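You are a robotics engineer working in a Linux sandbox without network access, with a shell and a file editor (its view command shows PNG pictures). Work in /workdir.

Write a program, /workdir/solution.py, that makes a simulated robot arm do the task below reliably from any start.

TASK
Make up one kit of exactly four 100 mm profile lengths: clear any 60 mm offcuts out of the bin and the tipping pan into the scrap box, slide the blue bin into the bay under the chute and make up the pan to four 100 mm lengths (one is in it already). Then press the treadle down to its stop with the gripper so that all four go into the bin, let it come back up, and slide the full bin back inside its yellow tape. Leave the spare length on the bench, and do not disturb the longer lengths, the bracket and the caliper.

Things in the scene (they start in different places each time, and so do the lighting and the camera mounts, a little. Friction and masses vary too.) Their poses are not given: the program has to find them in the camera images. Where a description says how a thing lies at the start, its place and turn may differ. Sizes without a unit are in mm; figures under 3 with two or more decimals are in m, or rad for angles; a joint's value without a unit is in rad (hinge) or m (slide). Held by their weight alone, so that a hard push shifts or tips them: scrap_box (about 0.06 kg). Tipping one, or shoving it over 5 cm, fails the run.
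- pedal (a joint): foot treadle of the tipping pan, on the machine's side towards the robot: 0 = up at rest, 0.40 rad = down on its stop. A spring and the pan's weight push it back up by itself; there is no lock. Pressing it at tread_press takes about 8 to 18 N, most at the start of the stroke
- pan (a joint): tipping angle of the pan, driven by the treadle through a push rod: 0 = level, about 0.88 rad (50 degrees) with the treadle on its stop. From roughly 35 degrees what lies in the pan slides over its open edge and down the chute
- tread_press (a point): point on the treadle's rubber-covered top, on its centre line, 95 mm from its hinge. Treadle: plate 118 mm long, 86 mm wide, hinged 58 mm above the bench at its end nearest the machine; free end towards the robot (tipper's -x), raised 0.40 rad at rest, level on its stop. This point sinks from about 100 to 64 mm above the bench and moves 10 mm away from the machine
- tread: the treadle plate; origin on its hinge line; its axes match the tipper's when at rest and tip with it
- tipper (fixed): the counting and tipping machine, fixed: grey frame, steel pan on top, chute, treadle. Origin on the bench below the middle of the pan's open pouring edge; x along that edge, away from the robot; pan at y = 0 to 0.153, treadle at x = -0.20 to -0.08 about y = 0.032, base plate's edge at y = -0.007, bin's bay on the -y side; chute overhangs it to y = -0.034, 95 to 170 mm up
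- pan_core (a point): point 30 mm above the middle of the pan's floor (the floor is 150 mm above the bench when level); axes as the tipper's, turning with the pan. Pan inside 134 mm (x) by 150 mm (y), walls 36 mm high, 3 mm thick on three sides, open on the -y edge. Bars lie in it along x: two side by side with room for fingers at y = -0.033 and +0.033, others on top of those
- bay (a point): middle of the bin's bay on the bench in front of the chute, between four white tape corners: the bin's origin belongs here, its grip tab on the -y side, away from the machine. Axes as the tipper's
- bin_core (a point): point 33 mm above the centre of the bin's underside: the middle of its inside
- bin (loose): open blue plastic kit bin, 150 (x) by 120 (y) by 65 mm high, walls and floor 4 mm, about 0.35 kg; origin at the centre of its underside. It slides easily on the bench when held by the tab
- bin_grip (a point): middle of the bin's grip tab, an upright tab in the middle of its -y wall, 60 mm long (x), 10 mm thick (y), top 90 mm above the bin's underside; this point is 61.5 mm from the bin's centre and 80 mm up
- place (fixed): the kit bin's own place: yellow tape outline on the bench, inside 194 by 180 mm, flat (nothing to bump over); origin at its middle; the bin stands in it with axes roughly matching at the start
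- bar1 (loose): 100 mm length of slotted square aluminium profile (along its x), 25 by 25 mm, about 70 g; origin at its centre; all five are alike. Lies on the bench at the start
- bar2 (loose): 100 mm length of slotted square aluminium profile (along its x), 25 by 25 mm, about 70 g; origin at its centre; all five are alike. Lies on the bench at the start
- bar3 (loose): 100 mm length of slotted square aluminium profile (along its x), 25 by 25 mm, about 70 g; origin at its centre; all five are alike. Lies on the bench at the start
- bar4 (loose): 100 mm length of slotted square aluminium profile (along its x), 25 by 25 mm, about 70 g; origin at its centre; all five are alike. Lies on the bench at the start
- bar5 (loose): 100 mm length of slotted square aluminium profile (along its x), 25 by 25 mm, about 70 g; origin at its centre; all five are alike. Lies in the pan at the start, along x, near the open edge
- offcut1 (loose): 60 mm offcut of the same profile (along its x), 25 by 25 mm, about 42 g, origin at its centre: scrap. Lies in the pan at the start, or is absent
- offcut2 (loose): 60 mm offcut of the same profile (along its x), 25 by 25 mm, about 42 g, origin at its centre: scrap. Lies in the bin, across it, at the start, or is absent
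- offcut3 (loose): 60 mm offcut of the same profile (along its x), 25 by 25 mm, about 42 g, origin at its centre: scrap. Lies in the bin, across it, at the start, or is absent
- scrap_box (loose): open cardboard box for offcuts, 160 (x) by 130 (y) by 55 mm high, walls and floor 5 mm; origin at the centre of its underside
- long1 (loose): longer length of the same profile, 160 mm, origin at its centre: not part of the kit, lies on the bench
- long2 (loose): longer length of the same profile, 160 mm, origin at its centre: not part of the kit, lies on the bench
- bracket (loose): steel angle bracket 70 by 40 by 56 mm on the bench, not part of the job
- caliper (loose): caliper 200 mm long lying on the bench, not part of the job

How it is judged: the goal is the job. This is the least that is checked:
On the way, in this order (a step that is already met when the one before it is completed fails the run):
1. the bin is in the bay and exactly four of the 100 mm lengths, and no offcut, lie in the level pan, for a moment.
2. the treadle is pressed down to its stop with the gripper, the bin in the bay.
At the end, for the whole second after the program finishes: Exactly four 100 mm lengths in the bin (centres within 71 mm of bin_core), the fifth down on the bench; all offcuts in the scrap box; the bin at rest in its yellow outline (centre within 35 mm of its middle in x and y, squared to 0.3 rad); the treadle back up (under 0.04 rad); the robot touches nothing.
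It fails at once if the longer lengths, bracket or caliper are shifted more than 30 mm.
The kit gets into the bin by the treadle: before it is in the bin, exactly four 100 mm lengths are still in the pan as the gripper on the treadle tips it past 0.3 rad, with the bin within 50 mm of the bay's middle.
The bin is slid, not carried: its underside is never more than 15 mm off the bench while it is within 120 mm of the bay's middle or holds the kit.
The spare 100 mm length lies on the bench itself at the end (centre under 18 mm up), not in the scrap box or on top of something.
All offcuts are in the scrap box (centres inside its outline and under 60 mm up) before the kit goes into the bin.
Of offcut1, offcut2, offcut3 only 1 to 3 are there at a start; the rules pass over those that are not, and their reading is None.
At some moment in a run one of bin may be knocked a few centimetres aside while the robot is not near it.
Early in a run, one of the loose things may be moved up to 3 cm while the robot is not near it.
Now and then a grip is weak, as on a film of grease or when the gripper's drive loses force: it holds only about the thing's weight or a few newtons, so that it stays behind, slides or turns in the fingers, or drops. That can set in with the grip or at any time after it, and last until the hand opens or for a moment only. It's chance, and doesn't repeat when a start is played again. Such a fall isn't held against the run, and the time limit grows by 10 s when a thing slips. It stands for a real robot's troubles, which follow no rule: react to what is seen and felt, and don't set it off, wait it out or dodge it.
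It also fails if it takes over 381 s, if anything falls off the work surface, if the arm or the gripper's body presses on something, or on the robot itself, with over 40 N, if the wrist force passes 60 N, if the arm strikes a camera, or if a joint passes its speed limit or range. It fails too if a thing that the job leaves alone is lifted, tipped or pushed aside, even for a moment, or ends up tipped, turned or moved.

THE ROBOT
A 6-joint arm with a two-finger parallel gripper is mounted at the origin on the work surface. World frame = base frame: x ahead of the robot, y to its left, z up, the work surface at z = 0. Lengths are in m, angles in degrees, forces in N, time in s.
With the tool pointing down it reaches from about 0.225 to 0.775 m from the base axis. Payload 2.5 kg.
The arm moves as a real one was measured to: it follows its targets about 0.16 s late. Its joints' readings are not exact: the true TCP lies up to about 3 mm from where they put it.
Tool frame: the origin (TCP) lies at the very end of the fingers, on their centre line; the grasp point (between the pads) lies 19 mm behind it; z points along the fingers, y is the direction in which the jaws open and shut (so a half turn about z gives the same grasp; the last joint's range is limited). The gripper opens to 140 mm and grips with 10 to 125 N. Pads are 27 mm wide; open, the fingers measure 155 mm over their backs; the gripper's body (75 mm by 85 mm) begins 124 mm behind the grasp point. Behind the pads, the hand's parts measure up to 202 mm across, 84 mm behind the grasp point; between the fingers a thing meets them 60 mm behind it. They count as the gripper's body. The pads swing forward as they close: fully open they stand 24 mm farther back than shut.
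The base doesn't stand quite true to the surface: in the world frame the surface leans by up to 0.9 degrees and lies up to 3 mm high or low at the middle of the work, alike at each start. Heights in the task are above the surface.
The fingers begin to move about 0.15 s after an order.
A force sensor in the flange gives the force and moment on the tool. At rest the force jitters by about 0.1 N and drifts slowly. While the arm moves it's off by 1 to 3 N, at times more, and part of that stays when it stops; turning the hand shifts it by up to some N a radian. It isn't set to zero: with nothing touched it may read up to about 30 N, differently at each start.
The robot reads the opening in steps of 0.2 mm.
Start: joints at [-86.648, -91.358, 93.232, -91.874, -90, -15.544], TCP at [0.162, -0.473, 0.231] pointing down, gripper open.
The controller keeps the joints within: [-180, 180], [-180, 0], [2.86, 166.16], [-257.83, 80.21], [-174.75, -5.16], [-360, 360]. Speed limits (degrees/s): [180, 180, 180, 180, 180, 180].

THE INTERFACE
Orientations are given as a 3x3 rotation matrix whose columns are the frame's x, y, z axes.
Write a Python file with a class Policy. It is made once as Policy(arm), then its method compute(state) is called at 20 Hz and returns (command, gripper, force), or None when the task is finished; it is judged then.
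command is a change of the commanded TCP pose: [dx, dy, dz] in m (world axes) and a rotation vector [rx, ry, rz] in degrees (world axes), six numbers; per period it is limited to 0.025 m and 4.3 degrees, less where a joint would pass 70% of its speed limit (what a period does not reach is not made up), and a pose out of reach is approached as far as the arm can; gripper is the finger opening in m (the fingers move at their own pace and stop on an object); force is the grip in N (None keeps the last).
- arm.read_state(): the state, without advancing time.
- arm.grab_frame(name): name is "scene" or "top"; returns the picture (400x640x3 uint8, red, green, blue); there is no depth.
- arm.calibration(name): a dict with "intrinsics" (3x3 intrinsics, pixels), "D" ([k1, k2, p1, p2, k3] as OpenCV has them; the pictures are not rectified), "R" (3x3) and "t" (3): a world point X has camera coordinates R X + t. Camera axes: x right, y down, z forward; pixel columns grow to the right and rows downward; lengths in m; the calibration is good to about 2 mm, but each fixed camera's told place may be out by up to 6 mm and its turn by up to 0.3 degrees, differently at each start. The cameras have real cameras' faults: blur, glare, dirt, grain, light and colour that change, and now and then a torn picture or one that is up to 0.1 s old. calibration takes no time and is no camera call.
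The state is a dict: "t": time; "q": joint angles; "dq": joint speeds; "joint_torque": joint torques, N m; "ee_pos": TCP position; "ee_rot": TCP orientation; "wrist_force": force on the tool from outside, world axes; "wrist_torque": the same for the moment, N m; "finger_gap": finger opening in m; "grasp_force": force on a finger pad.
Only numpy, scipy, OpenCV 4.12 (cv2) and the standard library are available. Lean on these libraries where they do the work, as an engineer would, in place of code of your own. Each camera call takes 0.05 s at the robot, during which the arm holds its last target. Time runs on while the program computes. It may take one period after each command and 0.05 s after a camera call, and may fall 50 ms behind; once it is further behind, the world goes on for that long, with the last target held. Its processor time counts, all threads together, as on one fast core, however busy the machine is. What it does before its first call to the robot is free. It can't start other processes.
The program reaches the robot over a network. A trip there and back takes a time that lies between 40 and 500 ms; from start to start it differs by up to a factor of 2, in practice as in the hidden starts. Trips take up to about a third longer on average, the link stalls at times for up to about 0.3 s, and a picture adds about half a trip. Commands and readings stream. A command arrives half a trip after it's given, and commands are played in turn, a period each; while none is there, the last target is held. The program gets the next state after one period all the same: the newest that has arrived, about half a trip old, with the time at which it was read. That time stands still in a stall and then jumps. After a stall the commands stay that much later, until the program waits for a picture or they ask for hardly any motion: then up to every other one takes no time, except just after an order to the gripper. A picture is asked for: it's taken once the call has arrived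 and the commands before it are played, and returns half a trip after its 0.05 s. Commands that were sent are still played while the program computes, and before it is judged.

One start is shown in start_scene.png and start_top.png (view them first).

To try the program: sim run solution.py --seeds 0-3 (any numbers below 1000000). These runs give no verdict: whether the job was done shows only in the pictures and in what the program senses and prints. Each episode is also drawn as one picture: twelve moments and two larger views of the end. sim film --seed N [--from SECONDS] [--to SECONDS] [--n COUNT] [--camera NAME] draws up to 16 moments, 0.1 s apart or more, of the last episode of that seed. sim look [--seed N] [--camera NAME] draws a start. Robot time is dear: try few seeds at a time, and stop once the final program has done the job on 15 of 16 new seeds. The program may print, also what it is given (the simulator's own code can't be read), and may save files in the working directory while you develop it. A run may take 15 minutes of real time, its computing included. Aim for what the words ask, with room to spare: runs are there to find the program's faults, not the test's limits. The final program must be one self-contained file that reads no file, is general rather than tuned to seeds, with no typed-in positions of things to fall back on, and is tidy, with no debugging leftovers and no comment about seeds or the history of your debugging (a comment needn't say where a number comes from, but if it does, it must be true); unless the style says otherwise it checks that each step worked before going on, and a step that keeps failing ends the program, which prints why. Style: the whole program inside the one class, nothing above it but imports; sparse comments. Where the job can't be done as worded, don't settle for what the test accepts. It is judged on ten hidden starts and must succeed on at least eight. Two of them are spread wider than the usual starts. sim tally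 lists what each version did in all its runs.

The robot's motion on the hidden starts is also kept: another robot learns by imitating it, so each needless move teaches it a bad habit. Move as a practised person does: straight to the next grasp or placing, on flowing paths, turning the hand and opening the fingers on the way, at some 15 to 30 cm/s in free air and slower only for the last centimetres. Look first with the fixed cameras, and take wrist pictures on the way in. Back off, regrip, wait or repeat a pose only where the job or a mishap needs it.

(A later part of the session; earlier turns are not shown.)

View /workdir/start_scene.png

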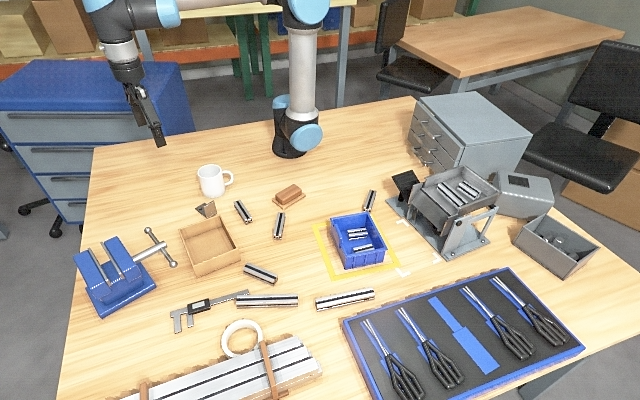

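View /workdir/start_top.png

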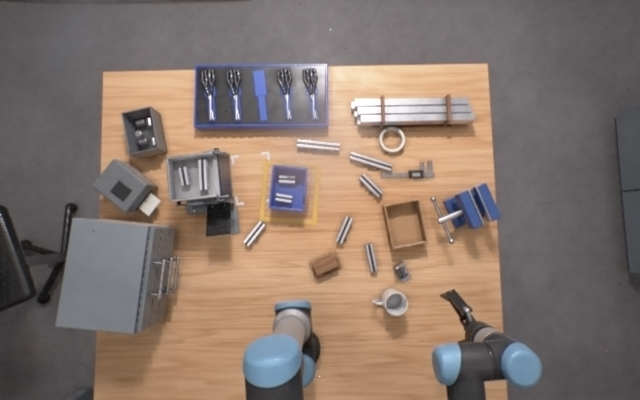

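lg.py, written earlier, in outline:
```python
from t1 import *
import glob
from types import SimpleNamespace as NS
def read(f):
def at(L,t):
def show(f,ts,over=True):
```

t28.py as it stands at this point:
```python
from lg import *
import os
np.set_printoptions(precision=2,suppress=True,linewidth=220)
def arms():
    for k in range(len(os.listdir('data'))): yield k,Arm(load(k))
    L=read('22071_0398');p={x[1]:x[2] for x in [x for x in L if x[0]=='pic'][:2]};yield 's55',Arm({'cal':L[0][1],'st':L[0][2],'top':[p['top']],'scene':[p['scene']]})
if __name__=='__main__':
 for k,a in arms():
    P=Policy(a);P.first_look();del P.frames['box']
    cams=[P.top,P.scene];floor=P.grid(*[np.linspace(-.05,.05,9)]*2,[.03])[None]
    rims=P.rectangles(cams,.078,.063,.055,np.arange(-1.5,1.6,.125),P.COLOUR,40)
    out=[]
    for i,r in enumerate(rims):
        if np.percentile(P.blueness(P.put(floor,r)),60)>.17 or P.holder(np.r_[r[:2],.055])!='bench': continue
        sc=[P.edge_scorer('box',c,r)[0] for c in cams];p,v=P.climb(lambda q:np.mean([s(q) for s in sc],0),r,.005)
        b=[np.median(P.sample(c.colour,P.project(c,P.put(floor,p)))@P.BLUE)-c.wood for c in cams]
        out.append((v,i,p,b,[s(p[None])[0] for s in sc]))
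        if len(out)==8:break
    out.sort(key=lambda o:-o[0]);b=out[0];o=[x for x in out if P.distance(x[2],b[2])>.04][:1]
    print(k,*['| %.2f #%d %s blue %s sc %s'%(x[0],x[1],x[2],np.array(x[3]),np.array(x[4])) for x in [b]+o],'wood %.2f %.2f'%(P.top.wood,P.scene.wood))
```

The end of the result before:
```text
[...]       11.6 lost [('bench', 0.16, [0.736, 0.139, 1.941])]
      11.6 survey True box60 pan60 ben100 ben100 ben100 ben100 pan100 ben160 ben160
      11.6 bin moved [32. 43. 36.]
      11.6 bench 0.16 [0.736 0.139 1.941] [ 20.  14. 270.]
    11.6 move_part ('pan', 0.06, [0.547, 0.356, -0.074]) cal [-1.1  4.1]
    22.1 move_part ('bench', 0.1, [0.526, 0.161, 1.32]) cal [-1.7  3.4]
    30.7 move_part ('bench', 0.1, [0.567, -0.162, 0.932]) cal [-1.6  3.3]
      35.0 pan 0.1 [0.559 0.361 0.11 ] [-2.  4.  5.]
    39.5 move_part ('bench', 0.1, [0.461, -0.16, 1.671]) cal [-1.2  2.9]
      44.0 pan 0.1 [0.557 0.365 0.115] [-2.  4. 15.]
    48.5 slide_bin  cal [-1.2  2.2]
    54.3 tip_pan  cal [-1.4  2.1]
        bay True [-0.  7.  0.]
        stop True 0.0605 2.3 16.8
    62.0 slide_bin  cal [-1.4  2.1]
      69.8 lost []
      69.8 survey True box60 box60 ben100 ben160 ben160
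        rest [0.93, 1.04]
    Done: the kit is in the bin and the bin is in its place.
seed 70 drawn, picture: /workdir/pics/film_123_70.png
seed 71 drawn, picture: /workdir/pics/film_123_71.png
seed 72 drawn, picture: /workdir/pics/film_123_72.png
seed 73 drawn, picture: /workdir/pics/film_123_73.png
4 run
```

```bash
cd /workdir && export OPENBLAS_NUM_THREADS=1; python3 lg.py tr 22642_1172 5 9 1; python3 - <<'EOF'
from lg import *
for f in ('22489_4030',):
  L=read(f);S=[x[1] for x in L if x[0]=='st'];F=np.array([s['wrist_force'] for s in S]);m=np.median(F,0)
  print([(round(s['t'],2),round(np.linalg.norm(f-m))) for s,f in zip(S,F) if np.linalg.norm(f-m)>20])
L=read('22642_1172');P,_=at(L,6.5)
p=[p for p in P.parts if p.length==.06][0];print(P.relative(P.frames['tipper'],p.pose),P.plan_grasp(p),P.to_robot(p.pose[:2],.17)-p.pose[:2])
EOF
python3 lg.py ov 22642_1172 0 6.5; cp pics/a.png pics/c.png;  python3 lg.py ov 22642_4313 0 13.8; sim film --seed 70 --from 7.6 --to 8.25 --n 4 --camera scene
```

View /workdir/pics/c.png

View /workdir/pics/a.png

```text
5.02 [561.  334.8 257.4] [487.3 184.3 252.2] [10.7  9.3  4.6] [-0.3   0.28  0.09] [-0.07  0.    0.  ] [-0. -0.] 31 31.1 0.0
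5.08 [566.9 346.9 257.9] [495.3 200.4 252.8] [10.5  9.   4.9] [-0.31  0.28  0.09] [-0.05  0.    0.  ] [-0.  0.] 31 31.1 0.0
5.13 [572.9 358.9 258.3] [501.2 212.5 253.3] [10.2  9.6  5.4] [-0.31  0.27  0.09] [-0.03  0.    0.  ] [-0. -0.] 31 31.1 0.0
5.18 [578.3 369.7 258.8] [507.2 224.6 253.8] [10.9 10.   5.2] [-0.3   0.24  0.09] [-0.01  0.    0.  ] [-0. -0.] 31 31.1 0.0
5.22 [582.9 379.  259.1] [511.2 232.6 254.1] [11.  10.   6.6] [-0.29  0.27  0.11] [-0.  0.  0.] [-0. -0.] 31 31.1 0.0
5.27 [586.7 386.8 259.4] [517.2 244.7 254.6] [11.1 10.4  5.5] [-0.32  0.26  0.12] [0.01 0.   0.  ] [-0. -0.] 31 31.1 0.0
5.28 [589.8 393.1 259.6] [519.2 248.7 254.7] [12.1  9.4  4.9] [-0.31  0.26  0.11] [0.02 0.   0.  ] [-0. -0.] 31 31.1 0.0
5.33 [592.2 397.8 259.8] [525.1 260.8 255.2] [10.8  9.2  4.3] [-0.29  0.24  0.12] [0.03 0.   0.  ] [-0. -0.] 31 31.1 0.0
5.42 [593.7 400.9 259.9] [536.1 282.9 256.1] [ 9.3 10.2  5. ] [-0.3   0.25  0.11] [0.03 0.   0.  ] [-0. -0.] 31 31.1 0.0
5.47 [594.3 402.2 260. ] [542.1 295.  256.5] [9.2 8.7 4.4] [-0.31  0.27  0.13] [0.03 0.   0.  ] [-0. -0.] 31 31.1 0.0
5.53 [594.5 402.5 260. ] [548.1 307.1 257. ] [10.   9.1  4.5] [-0.29  0.25  0.12] [0.03 0.   0.  ] [-0. -0.] 31 31.1 0.0
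5.57 [594.5 402.5 259. ] [553.1 317.2 257.4] [9.6 8.7 4.3] [-0.3   0.24  0.14] [0.03 0.   0.  ] [-0. -0.] 31 31.1 0.0
7.03 [594.5 402.5 256.2] [594.5 402.5 260. ] [9.8 7.8 4.8] [-0.29  0.23  0.16] [0.03 0.   0.  ] [-0. -0.] 31 31.1 0.0
7.04 [594.5 402.5 251.6] [594.5 402.5 260. ] [9.7 7.7 4.9] [-0.29  0.26  0.16] [0.03 0.   0.  ] [-0. -0.] 31 31.1 0.0
7.09 [594.5 402.5 245.3] [594.5 402.5 260. ] [9.8 7.6 4.8] [-0.28  0.26  0.14] [0.03 0.   0.  ] [-0. -0.] 31 31.1 0.0
7.15 [594.5 402.5 237.3] [594.5 402.5 260. ] [9.7 7.8 5.1] [-0.29  0.24  0.15] [0.03 0.   0.  ] [-0. -0.] 31 31.1 0.0
7.25 [594.5 402.5 227.5] [594.5 402.5 260. ] [10.1  7.7  4.7] [-0.28  0.24  0.14] [0.03 0.   0.  ] [-0. -0.] 31 31.1 0.0
7.30 [594.5 402.5 215.9] [594.5 402.5 260. ] [9.8 7.6 4.8] [-0.28  0.24  0.15] [0.03 0.   0.  ] [-0. -0.] 31 31.1 0.0
7.35 [594.5 402.5 204.5] [594.5 402.5 259.9] [10.1  7.5  4.9] [-0.29  0.25  0.16] [0.03 0.   0.  ] [0. 0.] 31 31.1 0.0
7.40 [594.5 402.5 194.9] [594.6 402.5 259.4] [9.9 8.6 5.8] [-0.3   0.24  0.18] [0.03 0.   0.  ] [0. 0.] 31 31.1 0.0
7.45 [594.5 402.5 187.1] [594.6 402.5 258.1] [9.2 9.  6.3] [-0.31  0.23  0.16] [0.03 0.   0.  ] [0. 0.] 31 31.1 0.0
7.48 [594.5 402.5 181.1] [594.6 402.6 256.5] [9.5 9.  5.7] [-0.32  0.24  0.14] [0.03 0.   0.  ] [0. 0.] 31 31.1 0.0
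7.52 [594.5 402.5 176.9] [594.7 402.6 254.3] [9.8 9.1 5.1] [-0.34  0.24  0.16] [0.03 0.   0.  ] [0. 0.] 31 31.1 0.0
7.57 [594.5 402.5 174.4] [594.8 402.6 249.7] [10.2  9.1  4.2] [-0.32  0.26  0.17] [0.03 0.   0.  ] [0. 0.] 31 31.1 0.0
7.63 [594.5 402.5 172.1] [594.9 402.7 240.9] [10.   8.8  6. ] [-0.32  0.25  0.15] [0.03 0.   0.  ] [0. 0.] 31 31.1 0.0
7.69 [594.5 402.5 169.9] [595.  402.7 230.9] [10.1 10.3  5.8] [-0.32  0.26  0.17] [0.03 0.   0.  ] [0. 0.] 31 31.1 0.0
7.75 [594.5 402.5 167.6] [595.  402.7 219.4] [9.4 9.6 5.1] [-0.32  0.22  0.15] [0.03 0.   0.  ] [0. 0.] 31 31.1 0.0
7.80 [594.5 402.5 165.4] [594.9 402.7 209.5] [10.  10.   4.8] [-0.33  0.24  0.16] [0.03 0.   0.  ] [0. 0.] 31 31.1 0.0
7.85 [594.5 402.5 163.1] [594.8 402.6 200.3] [10.   9.7  4.9] [-0.33  0.25  0.16] [0.03 0.   0.  ] [-0. -0.] 31 31.1 0.0
7.90 [594.5 402.5 160.9] [594.7 402.6 192.3] [10.1  9.6  4.8] [-0.34  0.24  0.17] [0.03 0.   0.  ] [-0. -0.] 31 31.1 0.0
7.94 [594.5 402.5 159.3] [594.6 402.5 186.8] [9.6 8.2 5.2] [-0.31  0.25  0.15] [0.03 0.   0.  ] [-0. -0.] 31 31.1 0.0
7.99 [594.5 402.5 158.7] [594.5 402.5 181.7] [9.8 8.7 5.3] [-0.31  0.22  0.15] [0.03 0.   0.  ] [-0. -0.] 31 31.1 0.0
[(62.77, 22), (62.82, 24), (62.86, 26), (62.91, 29), (62.97, 32), (63.01, 33), (63.06, 33), (63.12, 34), (63.17, 34), (63.2, 34), (63.27, 34), (63.32, 33), (63.36, 24)]
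[-0.02052704  0.12237343 -0.07224138] namespace(way=[(array([0.59450317, 0.40250915, 0.03275862]), np.float64(0.15871835337589565), 0, 0)], top=0.175, depth=np.float64(0.008718353375895651), offset=[0, 0, 0], width=0.025, opening=np.float64(0.031), room=np.float64(0.003), value=np.float64(-0.004199999999999999)) [0.00000000e+00 3.33066907e-16]
0.7667
6.725
0.6667
13.8667
picture: /workdir/pics/part_6_70.png
```

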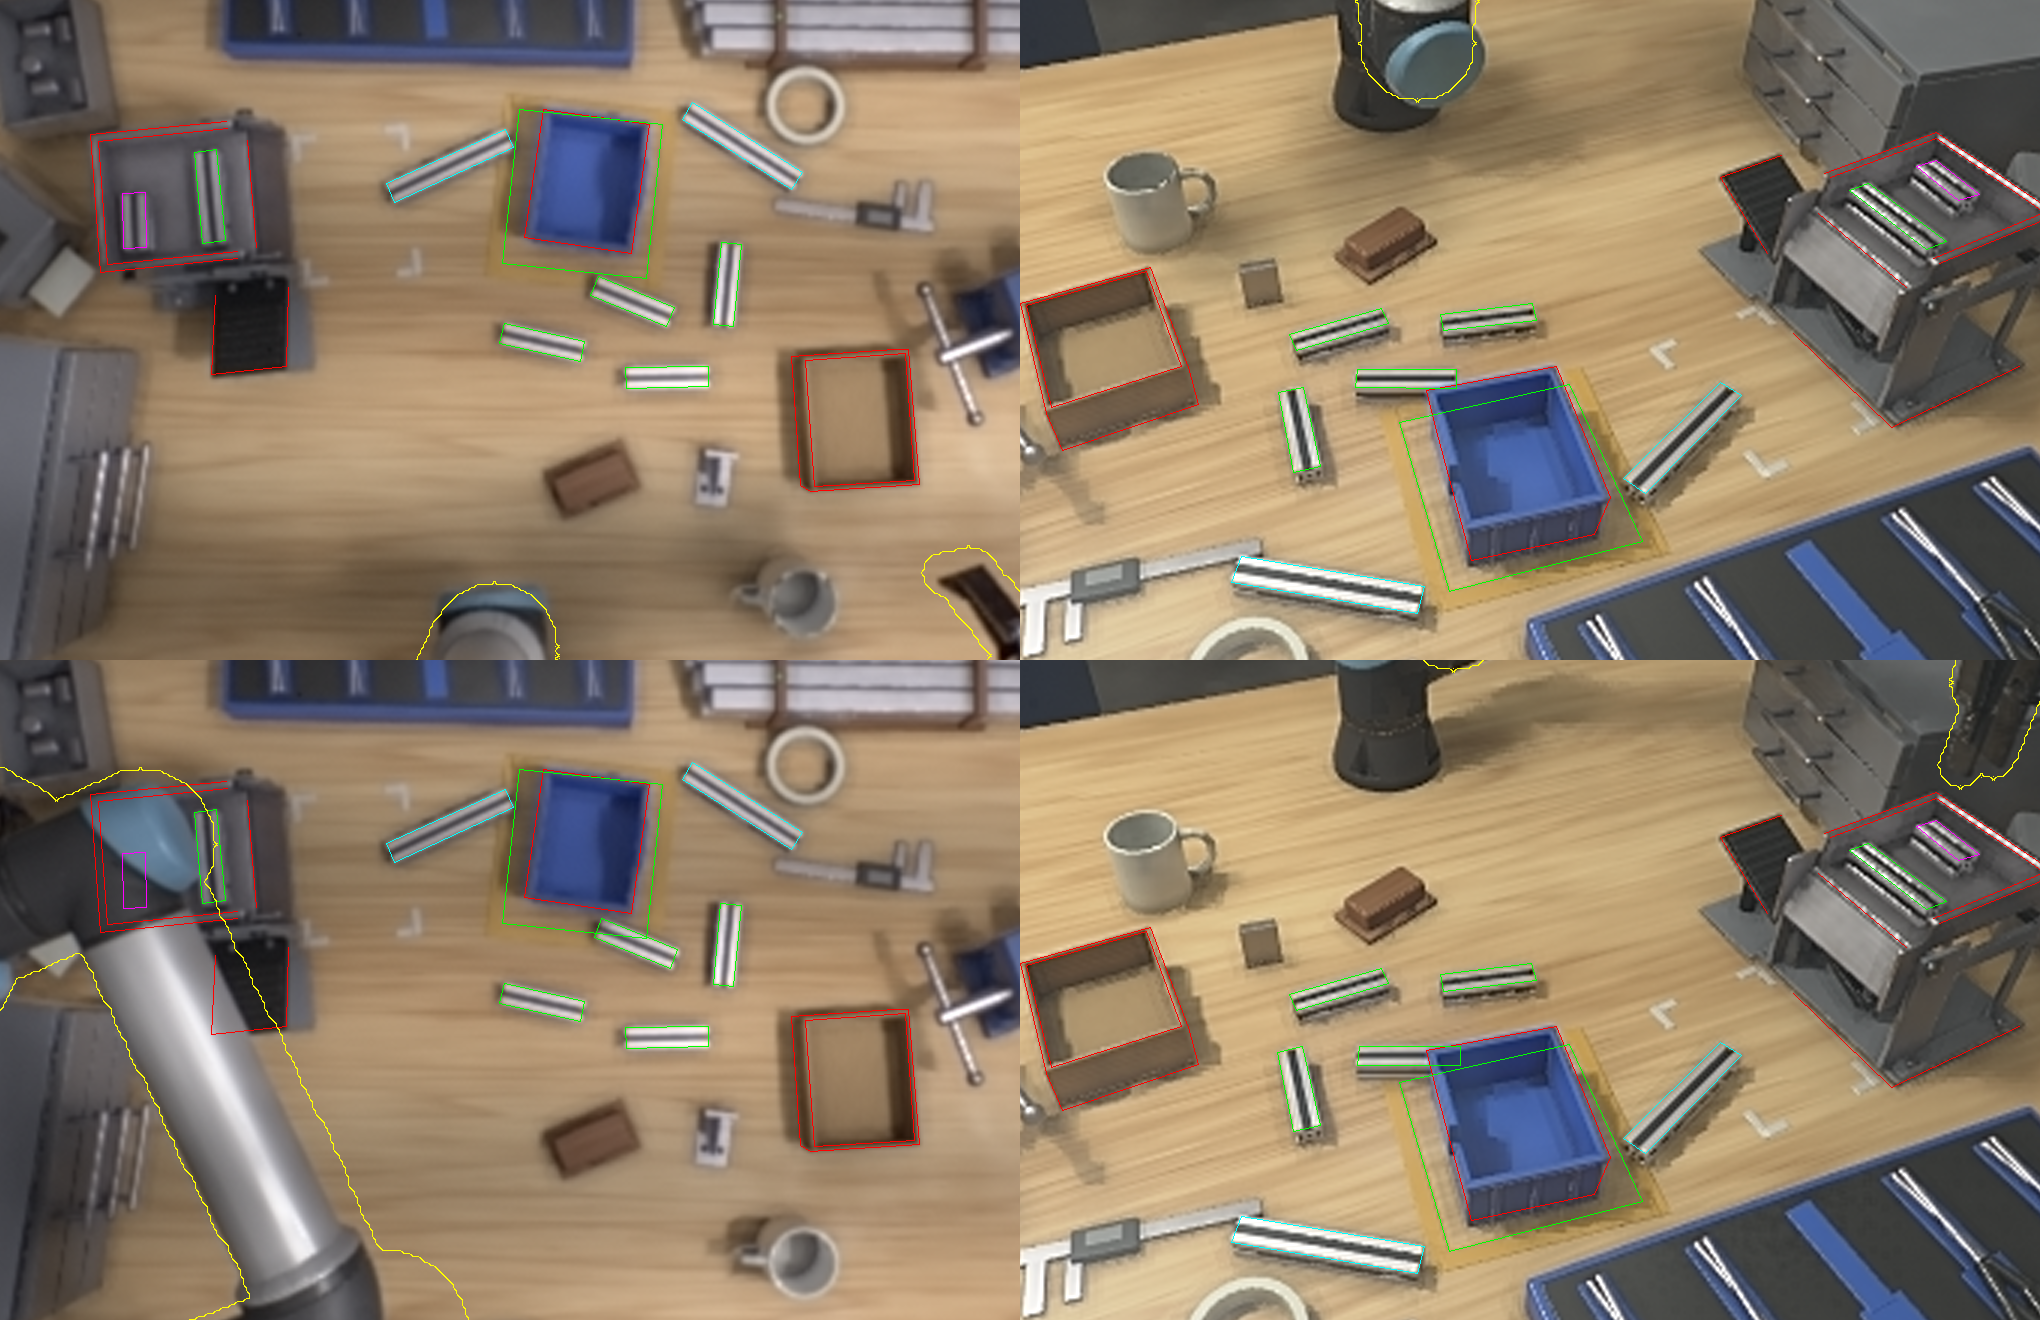

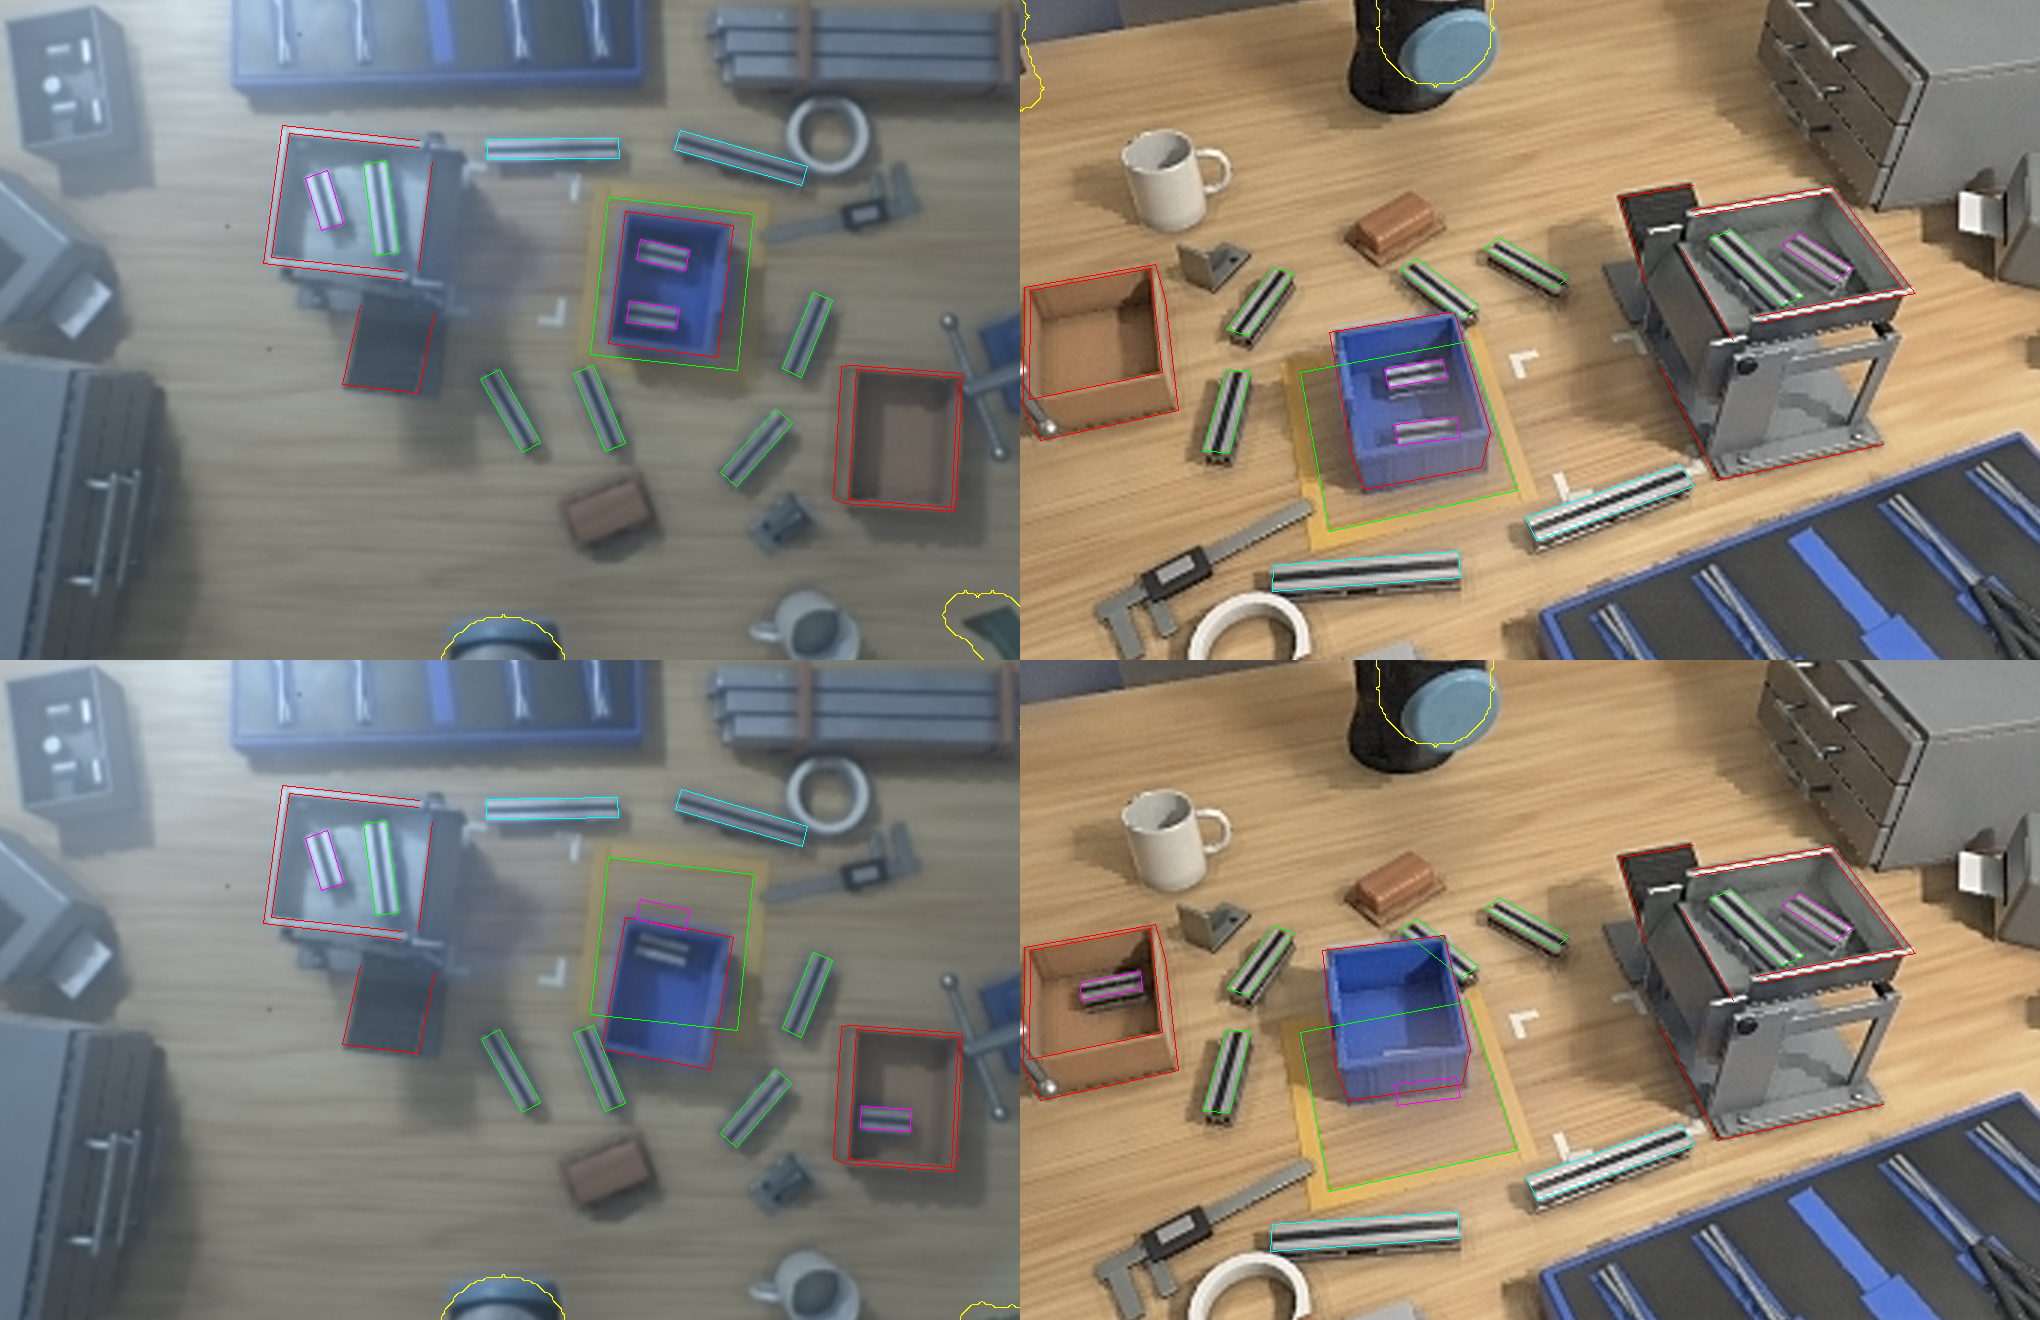

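```bash
cd /workdir && export OPENBLAS_NUM_THREADS=1; cat > t30.py <<'EOF'
from t28 import *
def show(P,tag,allp=False):
    floor=np.median(P.blueness(P.top,P.put(P.grid(np.linspace(-.06,.06,13),np.linspace(-.045,.045,9),[.004])[None],P.frames['bin'])))
    seen=[]
    for s in P.slot_spots()[:60]:
        if P.holder(np.r_[s[:2],.025])!='bin': continue
        p,l,c=P.trace_slot(s,.029)
        if any(P.distance(p,q)<.008 for q in seen): continue
        seen.append(p)
        a,le,ri,b=P.stripes(P.top,p[None],.029,np.linspace(-.02,.02,7),[-.017,-.008,.008,.017])[0].mean(0)
        bl=P.blueness(P.top,P.put(P.grid([-.015,0,.015],[-.008,.008],[.029]),p[None])).reshape(3,2).mean(0)
        ok=P.examine(s,.029,'bin')
        if allp or not(ok and ok.plain) or bl.max()>.75*floor: print(tag,P.relative(P.frames['bin'],p),'len %.3f c %.2f lop %.2f out %.2f'%(l,c,abs(le-ri)/c,min(le-a,ri-b)/c),'blue',bl,'floor %.2f'%floor,ok and ok.plain)
L=read('22642_4313')
for t in (0,11,13.8,14.8):
    P,_=at(L,t);show(P,t,True)
p=P.new_part(P.trace_slot(np.array([.575,-.161,1.35]),.029)[0],.029,.06,'bin');P.parts=[q for q in P.parts if not q.lost];print(P.plan_grasp(p))
P,_=at(read('22642_1172'),0);P.parts=[p for p in P.parts if p.length>.15];tr=P.plan_slide(P.bay());pts=np.concatenate([P.footprint(p) for p in P.parts])
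print(-P.top.t@P.top.R,P.bay(),(tr[:,0]*1e3).round(),(P.room_beside_bin([q for a,b in zip(tr,tr[1:]) for q in np.linspace(a,b,3)[1:]],pts)*1e3).round())
for k,a in arms():
    P=Policy(a);P.first_look();show(P,k)
    P.parts=[p for p in P.parts if p.length>.15];tr=P.plan_slide(P.bay());pts=np.concatenate([P.footprint(p) for p in P.parts])
    r=P.room_beside_bin([q for a,b in zip(tr,tr[1:]) for q in np.linspace(a,b,3)[1:]],pts).min()
    if r<.008: print(k,'slide room',r)
EOF
python3 t30.py
```

```text
0 [-0.04  0.01  1.57] len 0.060 c 0.37 lop 0.00 out 0.96 blue [0.35 0.3 ] floor 0.65 True
0 [0.04 0.01 1.5 ] len 0.060 c 0.38 lop 0.04 out 1.23 blue [0.29 0.32] floor 0.65 True
0 [-0.06  0.02  1.55] len 0.058 c 0.20 lop 0.17 out -1.36 blue [0.44 0.68] floor 0.65 None
0 [0.06 0.01 1.46] len 0.060 c 0.12 lop 3.59 out -1.43 blue [0.64 0.34] floor 0.65 None
0 [0.02 0.01 1.5 ] len 0.058 c 0.13 lop 2.74 out -0.80 blue [0.37 0.72] floor 0.65 None
11 [0.07 0.01 1.54] len 0.060 c 0.21 lop 0.16 out -0.85 blue [0.55 0.35] floor 0.69 None
11 [0.03 0.   1.56] len 0.040 c 0.20 lop 0.60 out -0.48 blue [0.39 0.74] floor 0.69 None
11 [0.05 0.01 1.49] len 0.062 c 0.27 lop 0.82 out 0.87 blue [0.35 0.29] floor 0.69 None
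11 [0.05 0.05 3.1 ] len 0.028 c 0.20 lop 0.42 out -1.37 blue [0.57 0.51] floor 0.69 None
13.8 [0.07 0.01 1.54] len 0.058 c 0.22 lop 0.16 out -0.81 blue [0.57 0.36] floor 0.72 None
13.8 [0.05 0.01 1.49] len 0.062 c 0.27 lop 0.77 out 0.89 blue [0.36 0.31] floor 0.72 None
13.8 [0.03 0.01 1.49] len 0.058 c 0.16 lop 1.63 out -0.52 blue [0.38 0.72] floor 0.72 None
13.8 [0.05 0.05 3.08] len 0.028 c 0.19 lop 0.41 out -1.44 blue [0.59 0.53] floor 0.72 None
14.8 [0.07 0.01 1.54] len 0.060 c 0.22 lop 0.15 out -0.78 blue [0.57 0.37] floor 0.73 None
14.8 [0.05 0.01 1.49] len 0.062 c 0.27 lop 0.76 out 0.90 blue [0.37 0.31] floor 0.73 None
14.8 [0.03 0.01 1.5 ] len 0.058 c 0.15 lop 1.84 out -0.54 blue [0.36 0.72] floor 0.73 None
14.8 [0.06 0.05 3.08] len 0.028 c 0.21 lop 0.37 out -1.27 blue [0.59 0.54] floor 0.73 None
namespace(way=[(array([ 0.57, -0.16,  1.33]), np.float64(0.012718353375895651), 0, 0)], top=0.029, depth=np.float64(0.008718353375895651), offset=[0, 0, 0], width=0.025, opening=np.float64(0.07), room=np.float64(0.0037663397410333645), value=np.float64(-0.0010580070617632045))
[ 0.45 -0.07  1.32] [0.64 0.2  0.1 ] [659. 635. 611. 598. 592. 590. 588. 586. 583. 581. 579. 580. 629.] [ 33.  33.  19.  11.  10.   9.   8.   6.   1.  -1.  -6.  -7. -12. -14. -19. -21. -20. -20. -20. -20. -22. -12. -18. -18.]
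0 [-0.06  0.    1.61] len 0.058 c 0.25 lop 1.97 out -1.32 blue [0.44 0.68] floor 0.69 None
5 [-0.06  0.01  1.59] len 0.060 c 0.36 lop 0.15 out -1.30 blue [0.58 0.81] floor 0.96 None
7 [0.04 0.05 0.01] len 0.032 c 0.67 lop 0.28 out -0.42 blue [0.76 0.57] floor 1.10 None
8 [-0.06  0.02  1.67] len 0.052 c 0.39 lop 0.35 out -1.39 blue [0.64 0.9 ] floor 1.02 None
8 [-0.04  0.05  0.02] len 0.032 c 0.50 lop 0.07 out -0.22 blue [0.7  0.68] floor 1.02 None
9 slide room 0.006596457334763328
10 [-0.04  0.05  0.08] len 0.032 c 0.50 lop 0.14 out -0.86 blue [0.83 0.8 ] floor 1.14 None
13 [-0.03  0.01  1.48] len 0.060 c 0.44 lop 0.18 out 0.89 blue [0.49 0.43] floor 0.88 False
13 [0.04 0.05 0.03] len 0.030 c 0.39 lop 0.23 out -0.31 blue [0.63 0.66] floor 0.88 None
14 [ 0.04  0.05 -0.03] len 0.028 c 0.63 lop 0.33 out -0.55 blue [0.77 0.76] floor 1.03 None
19 [-0.05  0.    1.41] len 0.052 c 0.44 lop 0.65 out -0.77 blue [0.54 0.86] floor 0.88 None
25 [0.03 0.05 0.05] len 0.032 c 0.55 lop 0.16 out -0.42 blue [0.65 0.75] floor 0.84 None
25 [-0.04  0.04  0.11] len 0.032 c 0.44 lop 0.03 out -0.27 blue [0.72 0.78] floor 0.84 None
25 [0.06 0.01 1.7 ] len 0.064 c 0.31 lop 2.35 out -1.07 blue [0.87 0.45] floor 0.84 None
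26 [0.04 0.05 3.2 ] len 0.032 c 0.56 lop 0.12 out -0.65 blue [0.78 0.71] floor 1.00 None
26 [0.04 0.01 1.7 ] len 0.066 c 0.42 lop 0.48 out 1.85 blue [0.47 0.49] floor 1.00 None
29 [-0.04  0.01  1.53] len 0.060 c 0.49 lop 0.17 out 1.17 blue [0.47 0.44] floor 1.02 False
30 [0.06 0.02 1.33] len 0.030 c 0.05 lop 6.73 out -1.45 blue [0.61 0.33] floor 0.66 None
31 [0.03 0.06 3.18] len 0.032 c 0.51 lop 0.11 out -0.65 blue [0.75 0.78] floor 1.15 None
33 [-0.04  0.02  1.49] len 0.064 c 0.53 lop 0.24 out 1.18 blue [0.45 0.45] floor 1.13 False
33 [-0.04  0.05  3.07] len 0.032 c 0.52 lop 0.11 out -0.05 blue [0.8  0.68] floor 1.13 None
34 [ 0.04  0.05 -0.05] len 0.028 c 0.41 lop 0.11 out -0.79 blue [0.7  0.73] floor 0.86 None
34 [-0.06  0.    1.53] len 0.060 c 0.26 lop 0.15 out -2.52 blue [0.67 0.9 ] floor 0.86 None
36 [-0.05  0.    1.5 ] len 0.056 c 0.26 lop 1.55 out -0.73 blue [0.44 0.77] floor 0.72 None
39 [ 0.06 -0.02  1.8 ] len 0.074 c 0.07 lop 6.39 out -3.01 blue [0.71 0.43] floor 0.49 None
41 [-0.04  0.    1.76] len 0.062 c 0.43 lop 0.57 out 1.71 blue [0.43 0.45] floor 1.15 None
45 [ 0.04  0.06 -0.03] len 0.032 c 0.48 lop 0.13 out -0.87 blue [0.67 0.65] floor 1.05 None
46 [-0.06  0.02  1.67] len 0.056 c 0.32 lop 0.14 out -1.93 blue [0.6  0.82] floor 0.79 None
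46 [-0.04  0.05  0.09] len 0.032 c 0.30 lop 0.08 out -0.77 blue [0.63 0.8 ] floor 0.79 None
46 [ 0.04  0.05 -0.14] len 0.036 c 0.21 lop 1.51 out -1.32 blue [0.51 0.74] floor 0.79 None
46 [0.06 0.01 1.4 ] len 0.062 c 0.20 lop 4.10 out -0.66 blue [0.68 0.42] floor 0.79 None
47 [-0.06  0.01  1.52] len 0.048 c 0.26 lop 0.06 out -1.68 blue [0.53 0.72] floor 0.83 None
50 slide room -0.04389983257828468
54 [-0.06  0.01  1.44] len 0.058 c 0.39 lop 0.10 out -1.99 blue [0.56 0.83] floor 0.89 None
54 [-0.03  0.05 -0.02] len 0.032 c 0.34 lop 0.06 out -1.12 blue [0.65 0.78] floor 0.89 None
55 [ 0.03  0.05 -0.01] len 0.032 c 0.68 lop 0.04 out -0.61 blue [0.51 0.54] floor 0.90 None
56 [-0.06  0.01  1.56] len 0.064 c 0.38 lop 0.25 out -1.25 blue [0.63 0.81] floor 1.07 None
57 [ 0.04 -0.    1.63] len 0.066 c 0.45 lop 0.13 out 1.40 blue [0.47 0.46] floor 0.89 False
60 [-0.04  0.05  0.04] len 0.032 c 0.45 lop 0.18 out -0.15 blue [0.68 0.75] floor 1.12 None
61 [-0.03  0.05  0.01] len 0.030 c 0.45 lop 0.11 out -1.06 blue [0.75 0.75] floor 1.03 None
62 [0.04 0.05 3.11] len 0.034 c 0.69 lop 0.15 out -0.17 blue [0.81 0.76] floor 1.09 None
63 [-0.06  0.02  1.74] len 0.058 c 0.28 lop 1.52 out -1.51 blue [0.46 0.96] floor 0.89 None
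```

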